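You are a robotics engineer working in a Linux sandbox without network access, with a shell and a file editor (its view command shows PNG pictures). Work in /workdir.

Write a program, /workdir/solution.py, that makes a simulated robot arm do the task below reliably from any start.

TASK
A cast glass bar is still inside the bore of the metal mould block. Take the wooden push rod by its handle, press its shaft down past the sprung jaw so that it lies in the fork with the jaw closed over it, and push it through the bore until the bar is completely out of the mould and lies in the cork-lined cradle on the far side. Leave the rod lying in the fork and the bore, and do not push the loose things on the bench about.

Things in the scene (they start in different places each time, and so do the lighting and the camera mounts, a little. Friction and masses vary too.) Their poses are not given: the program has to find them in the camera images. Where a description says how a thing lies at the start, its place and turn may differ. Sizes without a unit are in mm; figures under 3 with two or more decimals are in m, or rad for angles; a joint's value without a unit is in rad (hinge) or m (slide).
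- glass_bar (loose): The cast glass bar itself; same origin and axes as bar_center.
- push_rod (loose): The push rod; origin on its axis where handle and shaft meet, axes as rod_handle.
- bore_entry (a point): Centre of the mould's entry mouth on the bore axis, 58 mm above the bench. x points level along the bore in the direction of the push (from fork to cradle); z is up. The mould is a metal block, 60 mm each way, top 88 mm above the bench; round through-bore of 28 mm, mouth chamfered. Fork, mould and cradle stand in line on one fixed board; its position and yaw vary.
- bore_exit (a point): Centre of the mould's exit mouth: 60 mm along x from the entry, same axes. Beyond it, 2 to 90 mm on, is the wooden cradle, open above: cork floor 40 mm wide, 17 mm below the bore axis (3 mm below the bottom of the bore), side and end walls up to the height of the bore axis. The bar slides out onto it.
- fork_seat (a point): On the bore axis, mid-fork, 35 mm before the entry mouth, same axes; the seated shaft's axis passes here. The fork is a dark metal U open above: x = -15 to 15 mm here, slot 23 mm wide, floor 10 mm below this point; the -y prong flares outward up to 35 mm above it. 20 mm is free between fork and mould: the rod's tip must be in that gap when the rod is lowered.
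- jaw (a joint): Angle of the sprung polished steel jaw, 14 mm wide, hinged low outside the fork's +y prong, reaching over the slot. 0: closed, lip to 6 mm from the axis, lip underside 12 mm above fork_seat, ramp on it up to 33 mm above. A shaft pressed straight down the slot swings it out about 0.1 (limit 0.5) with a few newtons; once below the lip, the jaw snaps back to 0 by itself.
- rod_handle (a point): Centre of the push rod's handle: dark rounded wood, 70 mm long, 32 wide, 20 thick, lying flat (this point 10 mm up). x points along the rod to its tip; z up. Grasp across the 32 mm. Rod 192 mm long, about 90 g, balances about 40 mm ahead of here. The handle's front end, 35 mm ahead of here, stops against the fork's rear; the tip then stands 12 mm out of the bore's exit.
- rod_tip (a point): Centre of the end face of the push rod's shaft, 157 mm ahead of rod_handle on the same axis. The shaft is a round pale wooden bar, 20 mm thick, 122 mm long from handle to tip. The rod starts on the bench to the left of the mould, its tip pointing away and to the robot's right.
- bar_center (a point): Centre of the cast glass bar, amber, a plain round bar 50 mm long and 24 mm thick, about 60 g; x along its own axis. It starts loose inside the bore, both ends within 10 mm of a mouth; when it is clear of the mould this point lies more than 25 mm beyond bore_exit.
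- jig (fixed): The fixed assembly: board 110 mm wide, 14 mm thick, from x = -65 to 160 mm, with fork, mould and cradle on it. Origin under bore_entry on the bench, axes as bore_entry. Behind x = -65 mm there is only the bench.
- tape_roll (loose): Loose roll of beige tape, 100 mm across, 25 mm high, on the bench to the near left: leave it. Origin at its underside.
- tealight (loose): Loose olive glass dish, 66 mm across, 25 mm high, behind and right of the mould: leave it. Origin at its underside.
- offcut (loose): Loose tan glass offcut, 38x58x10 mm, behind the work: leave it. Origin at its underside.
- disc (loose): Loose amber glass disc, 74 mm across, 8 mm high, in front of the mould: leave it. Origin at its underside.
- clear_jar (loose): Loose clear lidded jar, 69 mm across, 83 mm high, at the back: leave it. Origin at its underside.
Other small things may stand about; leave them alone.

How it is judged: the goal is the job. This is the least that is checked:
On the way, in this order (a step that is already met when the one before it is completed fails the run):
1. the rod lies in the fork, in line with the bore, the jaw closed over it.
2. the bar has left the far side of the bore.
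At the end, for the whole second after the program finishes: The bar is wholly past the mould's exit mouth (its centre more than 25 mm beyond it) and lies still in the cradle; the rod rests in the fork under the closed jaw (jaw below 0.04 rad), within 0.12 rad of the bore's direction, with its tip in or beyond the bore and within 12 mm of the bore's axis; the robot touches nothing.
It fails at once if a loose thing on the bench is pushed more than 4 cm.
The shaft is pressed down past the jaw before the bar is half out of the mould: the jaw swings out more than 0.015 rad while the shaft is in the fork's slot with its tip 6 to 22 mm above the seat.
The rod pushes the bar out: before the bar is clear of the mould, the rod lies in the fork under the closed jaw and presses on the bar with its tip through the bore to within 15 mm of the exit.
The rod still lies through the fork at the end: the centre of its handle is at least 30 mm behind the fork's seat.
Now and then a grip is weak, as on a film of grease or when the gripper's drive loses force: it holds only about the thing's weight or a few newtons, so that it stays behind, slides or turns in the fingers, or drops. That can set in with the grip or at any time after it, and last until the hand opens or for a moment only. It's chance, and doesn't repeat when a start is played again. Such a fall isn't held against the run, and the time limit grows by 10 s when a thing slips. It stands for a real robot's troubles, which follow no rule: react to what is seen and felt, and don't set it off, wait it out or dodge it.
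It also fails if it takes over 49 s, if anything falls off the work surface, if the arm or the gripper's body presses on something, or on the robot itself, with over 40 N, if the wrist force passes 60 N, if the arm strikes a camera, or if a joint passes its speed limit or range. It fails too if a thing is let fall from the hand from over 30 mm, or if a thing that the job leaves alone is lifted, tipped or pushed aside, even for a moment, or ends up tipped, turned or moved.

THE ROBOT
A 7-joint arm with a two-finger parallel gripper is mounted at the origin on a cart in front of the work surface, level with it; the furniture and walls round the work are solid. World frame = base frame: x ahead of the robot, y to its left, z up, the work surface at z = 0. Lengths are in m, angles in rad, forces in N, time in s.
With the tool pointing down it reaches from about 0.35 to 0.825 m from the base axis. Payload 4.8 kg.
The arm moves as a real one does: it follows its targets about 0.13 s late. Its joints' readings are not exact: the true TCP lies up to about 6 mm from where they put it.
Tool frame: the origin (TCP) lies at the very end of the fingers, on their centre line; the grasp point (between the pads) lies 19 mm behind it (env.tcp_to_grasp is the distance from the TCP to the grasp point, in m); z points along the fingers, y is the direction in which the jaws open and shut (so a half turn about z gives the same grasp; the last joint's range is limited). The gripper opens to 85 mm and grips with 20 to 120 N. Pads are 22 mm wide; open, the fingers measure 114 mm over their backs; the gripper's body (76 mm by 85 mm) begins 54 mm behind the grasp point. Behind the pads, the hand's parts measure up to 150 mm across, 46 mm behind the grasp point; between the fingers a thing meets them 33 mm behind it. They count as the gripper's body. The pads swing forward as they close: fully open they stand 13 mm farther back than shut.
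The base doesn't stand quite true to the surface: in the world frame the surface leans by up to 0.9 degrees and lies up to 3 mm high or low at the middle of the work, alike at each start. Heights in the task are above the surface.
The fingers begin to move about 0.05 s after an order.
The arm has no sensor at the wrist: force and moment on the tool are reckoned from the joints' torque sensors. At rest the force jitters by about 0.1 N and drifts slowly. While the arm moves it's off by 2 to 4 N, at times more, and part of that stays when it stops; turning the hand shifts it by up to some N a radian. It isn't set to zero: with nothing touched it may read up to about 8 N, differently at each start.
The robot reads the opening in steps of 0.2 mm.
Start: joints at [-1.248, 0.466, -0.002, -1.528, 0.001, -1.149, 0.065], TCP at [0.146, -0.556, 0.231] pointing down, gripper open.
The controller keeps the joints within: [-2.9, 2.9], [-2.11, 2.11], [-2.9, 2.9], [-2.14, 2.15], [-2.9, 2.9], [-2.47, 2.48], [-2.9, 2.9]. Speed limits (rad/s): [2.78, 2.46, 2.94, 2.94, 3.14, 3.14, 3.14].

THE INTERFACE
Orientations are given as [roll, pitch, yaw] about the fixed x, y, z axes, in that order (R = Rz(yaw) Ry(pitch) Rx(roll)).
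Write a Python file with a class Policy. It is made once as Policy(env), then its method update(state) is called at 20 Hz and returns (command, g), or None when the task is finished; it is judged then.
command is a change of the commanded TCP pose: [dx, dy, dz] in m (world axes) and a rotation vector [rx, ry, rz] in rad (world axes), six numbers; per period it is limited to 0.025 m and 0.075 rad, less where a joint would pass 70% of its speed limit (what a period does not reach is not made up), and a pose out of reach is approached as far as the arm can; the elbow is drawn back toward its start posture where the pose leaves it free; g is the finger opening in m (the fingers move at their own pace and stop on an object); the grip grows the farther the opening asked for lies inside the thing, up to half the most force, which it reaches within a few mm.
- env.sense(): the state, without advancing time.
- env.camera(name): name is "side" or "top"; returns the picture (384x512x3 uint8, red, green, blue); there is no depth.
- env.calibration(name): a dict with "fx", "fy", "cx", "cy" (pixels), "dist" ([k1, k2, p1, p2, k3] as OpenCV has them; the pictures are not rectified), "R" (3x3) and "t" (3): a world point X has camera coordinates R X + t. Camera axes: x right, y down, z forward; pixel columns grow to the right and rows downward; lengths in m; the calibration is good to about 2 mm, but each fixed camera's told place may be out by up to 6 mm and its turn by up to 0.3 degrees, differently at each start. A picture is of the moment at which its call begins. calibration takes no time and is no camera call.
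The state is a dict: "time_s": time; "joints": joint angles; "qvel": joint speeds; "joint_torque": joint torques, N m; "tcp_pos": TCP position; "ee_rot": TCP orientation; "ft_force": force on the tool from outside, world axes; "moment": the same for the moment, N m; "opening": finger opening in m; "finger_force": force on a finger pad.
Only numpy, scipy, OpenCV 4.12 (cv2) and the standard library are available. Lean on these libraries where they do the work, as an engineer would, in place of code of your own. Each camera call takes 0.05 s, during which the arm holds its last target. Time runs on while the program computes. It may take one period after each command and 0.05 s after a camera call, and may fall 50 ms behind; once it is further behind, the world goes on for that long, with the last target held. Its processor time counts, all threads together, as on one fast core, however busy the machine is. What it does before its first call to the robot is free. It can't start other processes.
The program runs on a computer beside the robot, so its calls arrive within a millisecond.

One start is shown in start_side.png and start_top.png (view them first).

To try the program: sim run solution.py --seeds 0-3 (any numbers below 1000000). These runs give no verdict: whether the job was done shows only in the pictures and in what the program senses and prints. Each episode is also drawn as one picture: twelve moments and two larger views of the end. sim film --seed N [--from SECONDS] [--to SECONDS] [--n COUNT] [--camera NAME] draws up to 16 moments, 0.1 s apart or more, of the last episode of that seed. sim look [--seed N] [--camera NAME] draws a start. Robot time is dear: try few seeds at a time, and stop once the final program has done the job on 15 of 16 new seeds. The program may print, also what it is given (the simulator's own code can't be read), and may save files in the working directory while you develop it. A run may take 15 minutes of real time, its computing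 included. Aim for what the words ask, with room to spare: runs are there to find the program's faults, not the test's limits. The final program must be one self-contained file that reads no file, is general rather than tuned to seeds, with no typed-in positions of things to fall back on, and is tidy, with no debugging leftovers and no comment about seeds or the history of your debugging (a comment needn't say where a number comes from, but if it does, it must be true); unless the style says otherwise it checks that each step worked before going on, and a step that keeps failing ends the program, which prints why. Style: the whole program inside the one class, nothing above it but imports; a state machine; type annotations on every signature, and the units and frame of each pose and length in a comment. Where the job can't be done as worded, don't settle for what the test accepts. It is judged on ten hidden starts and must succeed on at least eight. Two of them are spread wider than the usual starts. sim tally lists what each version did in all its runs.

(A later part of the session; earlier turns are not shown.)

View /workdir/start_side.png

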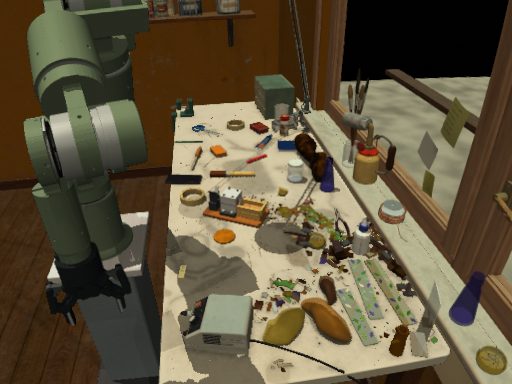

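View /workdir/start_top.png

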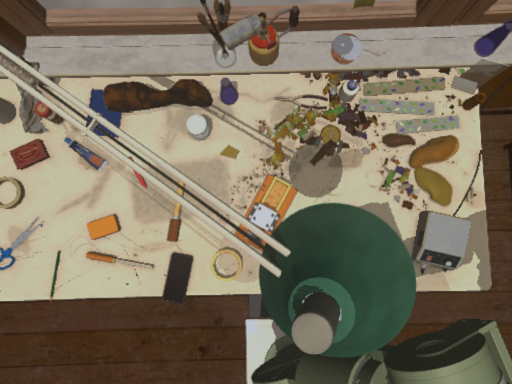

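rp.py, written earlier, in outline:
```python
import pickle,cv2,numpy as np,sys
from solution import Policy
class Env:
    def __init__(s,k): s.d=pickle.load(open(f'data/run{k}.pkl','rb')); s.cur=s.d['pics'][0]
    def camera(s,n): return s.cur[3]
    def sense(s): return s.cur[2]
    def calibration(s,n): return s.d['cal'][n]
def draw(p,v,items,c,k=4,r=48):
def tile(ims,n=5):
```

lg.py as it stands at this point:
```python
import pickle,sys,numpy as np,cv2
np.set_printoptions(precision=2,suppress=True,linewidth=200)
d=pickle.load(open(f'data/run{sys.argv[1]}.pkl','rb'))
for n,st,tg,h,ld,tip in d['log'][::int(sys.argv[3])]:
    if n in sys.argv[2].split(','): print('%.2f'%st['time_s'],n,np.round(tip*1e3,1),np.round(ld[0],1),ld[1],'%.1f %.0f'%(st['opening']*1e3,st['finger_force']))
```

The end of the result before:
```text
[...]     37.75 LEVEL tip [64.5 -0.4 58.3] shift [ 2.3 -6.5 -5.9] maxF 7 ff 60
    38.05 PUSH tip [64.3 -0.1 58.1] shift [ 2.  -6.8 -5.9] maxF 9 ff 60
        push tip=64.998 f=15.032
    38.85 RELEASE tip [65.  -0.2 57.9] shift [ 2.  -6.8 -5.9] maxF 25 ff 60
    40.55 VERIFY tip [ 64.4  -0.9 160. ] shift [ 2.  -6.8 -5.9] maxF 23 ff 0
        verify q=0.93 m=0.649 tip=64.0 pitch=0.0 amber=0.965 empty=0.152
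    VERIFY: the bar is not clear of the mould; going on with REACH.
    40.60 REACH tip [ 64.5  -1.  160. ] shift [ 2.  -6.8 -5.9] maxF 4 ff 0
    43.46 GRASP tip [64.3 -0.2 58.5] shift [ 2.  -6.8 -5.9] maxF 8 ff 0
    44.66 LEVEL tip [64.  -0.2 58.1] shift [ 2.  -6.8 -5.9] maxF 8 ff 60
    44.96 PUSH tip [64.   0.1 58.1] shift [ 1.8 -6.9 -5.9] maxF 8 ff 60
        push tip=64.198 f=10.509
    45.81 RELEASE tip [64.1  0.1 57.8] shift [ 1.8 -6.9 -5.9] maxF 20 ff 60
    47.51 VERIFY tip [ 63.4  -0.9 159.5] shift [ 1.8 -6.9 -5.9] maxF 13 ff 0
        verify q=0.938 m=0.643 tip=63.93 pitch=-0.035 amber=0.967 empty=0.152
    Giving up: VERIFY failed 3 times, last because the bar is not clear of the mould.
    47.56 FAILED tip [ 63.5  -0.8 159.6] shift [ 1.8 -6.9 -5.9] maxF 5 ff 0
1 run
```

```bash
cd /workdir; cat > seq.py <<'E'
from rp import *
ims=[]
for k in sys.argv[1:]:
    e=Env(k);p=Policy(e);p._view('side');e.cur=e.d['pics'][1];p._view('top')
    for pic in e.d['pics'][4:]:
        e.cur=pic;ims.append(draw(p,p._view(pic[0]),[],p._place(e.d['jig'],[-.06,0,.05]),k=2,r=96));cv2.putText(ims[-1],'%s %s %.1f'%(k,pic[1],pic[2]['time_s']),(5,20),0,.6,(0,0,255),2)
tile(ims,5)
E
python3 seq.py 12 13; python3 lg.py 13 LEVEL,PRESS,PUSH 3 | tail -62 | head -50
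```

View /workdir/z.png

```text
17.80 PRESS [-10.3  -0.   73.8] [-3.4  1.6  1.4] [0.07 0.53] 36.0 0
17.95 PRESS [-9.7 -0.2 71.1] [-4.6  1.2  3.8] [0.05 0.91] 15.2 0
25.45 LEVEL [-24.9   0.   66.5] [-6.4  1.1  4.6] [-0.16  1.26] 30.8 60
25.60 LEVEL [-24.9   0.2  66.4] [-3.8  2.9  8. ] [-0.42  3.91] 30.8 60
25.75 LEVEL [-24.3   0.6  65.3] [-13.7   0.8  28.3] [ 3.21 13.13] 30.8 63
25.90 LEVEL [-23.5   3.2  62.4] [-9.3  0.3  5.9] [-1.64  7.4 ] 30.8 60
26.05 LEVEL [-21.2   4.9  62.6] [ -8.5 -11.3   1. ] [-8.71  1.43] 30.8 60
26.20 LEVEL [-17.2   6.   63.6] [-6.2 -1.1  2.2] [-11.28  -2.25] 30.8 60
26.35 LEVEL [-13.9   6.2  63.3] [-4.5  0.  -1. ] [-2.37  0.3 ] 30.8 60
26.50 LEVEL [-11.6   3.4  61.4] [-4.   4.2  0.8] [-0.01  0.16] 30.8 60
26.65 LEVEL [-9.7  0.3 60. ] [-4.5  2.8  0. ] [-0.41  0.76] 30.8 60
26.80 LEVEL [-9.4  0.3 60.6] [-4.7  2.  -0.1] [1.33 0.74] 30.8 60
26.95 LEVEL [-10.    0.2  60.9] [-4.8  5.9  0. ] [1.84 1.25] 30.8 60
27.10 PRESS [-10.7   0.2  60.7] [-4.8  5.3  1.2] [2.45 1.46] 30.8 60
27.25 PRESS [-11.1   0.5  60.6] [-4.   4.5  0.7] [0.84 1.07] 30.8 60
27.40 PRESS [-9.2 -0.  61.3] [-13.    6.8   0. ] [2.86 0.6 ] 30.8 60
27.55 PRESS [-9.2  0.2 61.4] [-9.5  5.3  0.8] [ 3.09 -2.45] 30.8 60
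27.70 PRESS [-9.2  0.2 60.2] [-9.7  4.7  4.3] [ 2.09 -0.71] 30.8 60
27.85 PRESS [-9.1  0.2 58.6] [-9.2  3.4  2.9] [2.25 0.5 ] 30.8 60
28.00 PRESS [-8.4  0.6 56.7] [-4.7  1.5  2.2] [0.28 1.09] 30.8 60
28.15 PRESS [-8.9  0.5 53.6] [-3.2  0.9  6.9] [0.22 1.23] 30.8 60
28.30 PRESS [-9.1  0.8 54.2] [-2.7 -0.1  7.9] [-0.69  7.95] 30.8 61
28.45 PRESS [-9.2  1.6 54.7] [-2.9 -0.2  4.7] [-1.69  5.78] 30.8 61
28.65 PUSH [-9.8 -0.1 56.5] [-3.7  2.4  1.5] [-0.01  2.69] 30.8 60
28.80 PUSH [-9.4  0.1 58.1] [-2.8  2.8  1. ] [-0.06  0.78] 30.8 60
28.95 PUSH [-8.8  1.5 59.1] [-2.8  2.6 -0.4] [-0.45  0.88] 30.8 60
29.10 PUSH [-7.3  2.  59.6] [-2.4  2.4  0.1] [-0.18  0.61] 30.8 60
29.25 PUSH [-3.6  1.4 59.9] [-5.4  3.5 -1.4] [-0.21  0.56] 30.8 60
29.40 PUSH [-0.4  1.1 60.3] [-5.   2.9 -2.6] [-0.25 -0.99] 30.8 60
29.55 PUSH [ 2.   1.2 60.7] [-4.6  3.  -3.5] [-0.14 -2.08] 30.8 60
29.70 PUSH [ 4.4  1.1 60.4] [-4.9  2.6 -2.2] [-0.09 -2.78] 30.8 60
29.85 PUSH [ 7.4  0.6 59.4] [-4.8  2.  -1.5] [-0.09  0.22] 30.8 60
30.00 PUSH [11.9  0.3 58.8] [-5.1  2.   1.6] [-0.29  1.15] 30.8 60
30.15 PUSH [16.8  0.2 58.9] [-6.2  2.3 -1.4] [-0.43  1.06] 30.8 60
30.30 PUSH [21.6  0.3 59. ] [-5.2  1.7  0.5] [-0.2   1.02] 30.8 60
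30.45 PUSH [26.3  0.3 58.9] [-4.8  2.8 -0.2] [0.36 1.31] 30.8 60
30.60 PUSH [31.   0.3 58.8] [-4.9  2.7  0.6] [-0.36  0.65] 30.8 60
30.75 PUSH [35.8  0.3 58.8] [-4.9  2.5  1.3] [-0.48  1.12] 30.8 60
30.90 PUSH [40.7  0.3 58.9] [-5.2  2.9 -0.3] [0.18 0.63] 30.8 60
31.05 PUSH [45.5  0.2 58.9] [-5.3  2.3  1.5] [0.1  0.15] 30.8 60
31.20 PUSH [50.4  0.1 58.9] [-3.8  3.2 -1. ] [ 0.55 -0.4 ] 30.8 60
31.35 PUSH [55.3 -0.  58.9] [-4.7  2.4  0. ] [ 0.59 -1.32] 30.8 60
31.50 PUSH [59.3 -0.1 58.9] [-7.3  2.6 -0.9] [ 0.65 -1.46] 30.8 60
31.65 PUSH [61.9 -0.2 58.9] [-4.2  3.3 -0.6] [ 0.57 -1.78] 30.8 60
31.80 PUSH [62.4 -0.1 58.8] [-19.5   6.    0.3] [  3.61 -10.73] 30.8 60
31.95 PUSH [62.4 -0.1 58.8] [-19.4   5.8   0.4] [  3.74 -10.09] 30.8 60
37.80 LEVEL [64.4 -0.  58.2] [-4.8  0.5  5.1] [-0.42  3.98] 30.6 60
37.95 LEVEL [64.2 -0.2 58.1] [-5.5  1.1  5.6] [0.27 4.72] 30.6 60
38.10 PUSH [64.3 -0.1 58.1] [-6.6  1.   6.1] [0.14 4.07] 30.6 60
38.25 PUSH [64.4  0.  58.2] [-6.4  1.5  4.4] [-0.24  3.61] 30.6 60
```

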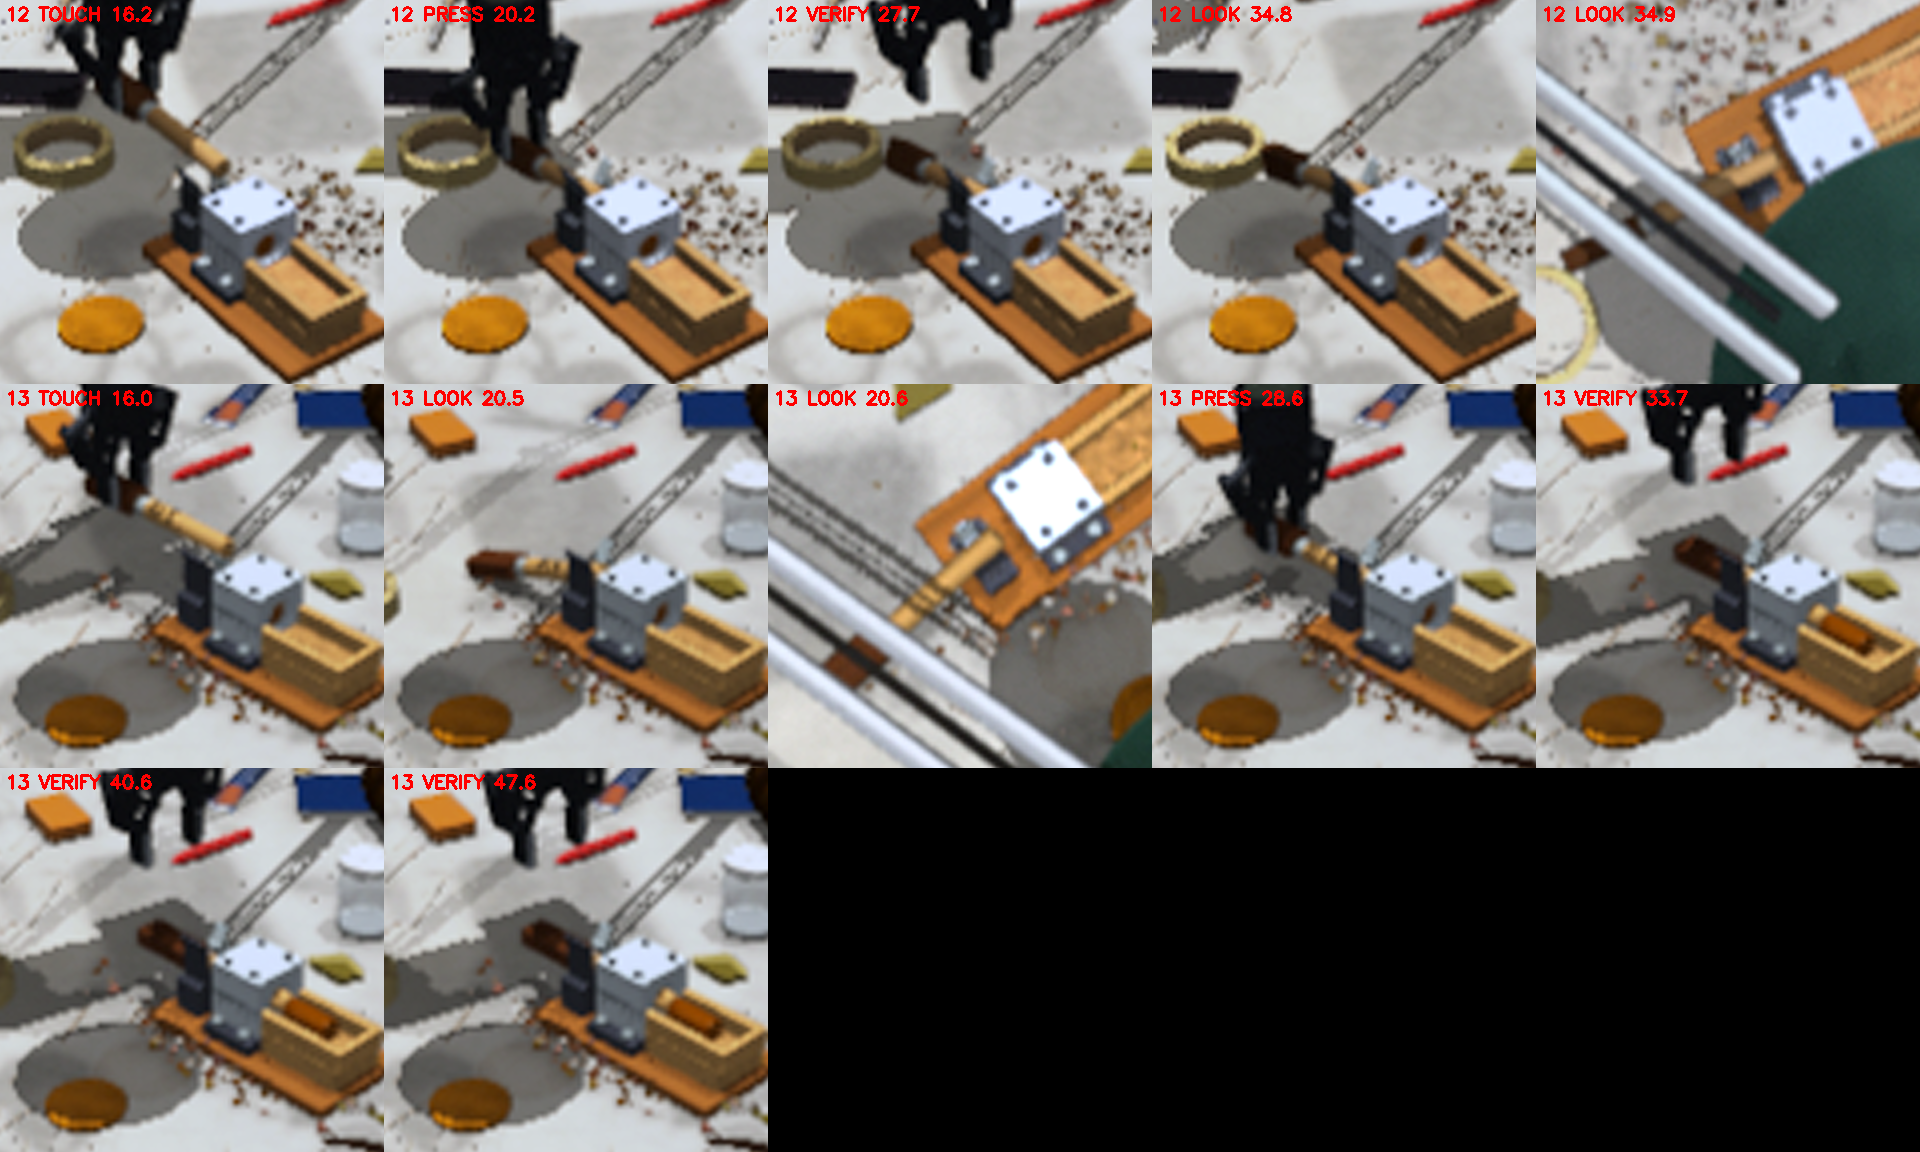

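```bash
cd /workdir; cat > ff.py <<'E'
from rp import *
ims=[]
for k in sys.argv[1:]:
    e=Env(k);p=Policy(e);p._view('side');p.jig=e.d['jig']
    for pic in [x for x in e.d['pics'][2:] if x[0]=='side' and x[1] in('LOOK','VERIFY')][:2]:
        e.cur=pic;v=p._view('side');r,q,m=p._find_rod_in_fork(v)[:3];print(k,pic[1],q,m,p._local(p.jig,p._tip(r)),r[3:]-p.jig[3:])
        O=p._rod_outline(v,r,False);X=p._place(r,np.r_[O[0][0]+O[1][0],O[2][0]+O[3][0]]/2);J=p._place(p.jig,p._jig_edges()[0])
        ims.append(draw(p,v,[X[p._unhidden(v,p.jig,X)],J[p._unhidden(v,p.jig,J)]],p._place(p.jig,[-.03,0,.04]),k=5,r=64))
tile(ims,3)
E
python3 ff.py 12 13 7 11
```

View /workdir/z.png

```text
12 VERIFY 0.7988109787305196 0.6692115403711796 [-0.005  0.     0.067] [ 0.  -0.2]
12 LOOK 0.771933396657308 0.655491640791297 [-0.005  0.     0.067] [ 0.  -0.2]
13 LOOK 0.8109758098920187 0.6944672018289566 [-0.025  0.     0.066] [ 0.   -0.32]
13 VERIFY 0.9296315908432007 0.6525579979643226 [ 0.064 -0.     0.058] [0. 0.]
7 VERIFY 0.863699754079183 0.5906158499419689 [ 0.068 -0.     0.058] [0. 0.]
11 VERIFY 0.9200014074643453 0.8117064088582993 [0.068 0.    0.058] [0. 0.]
```

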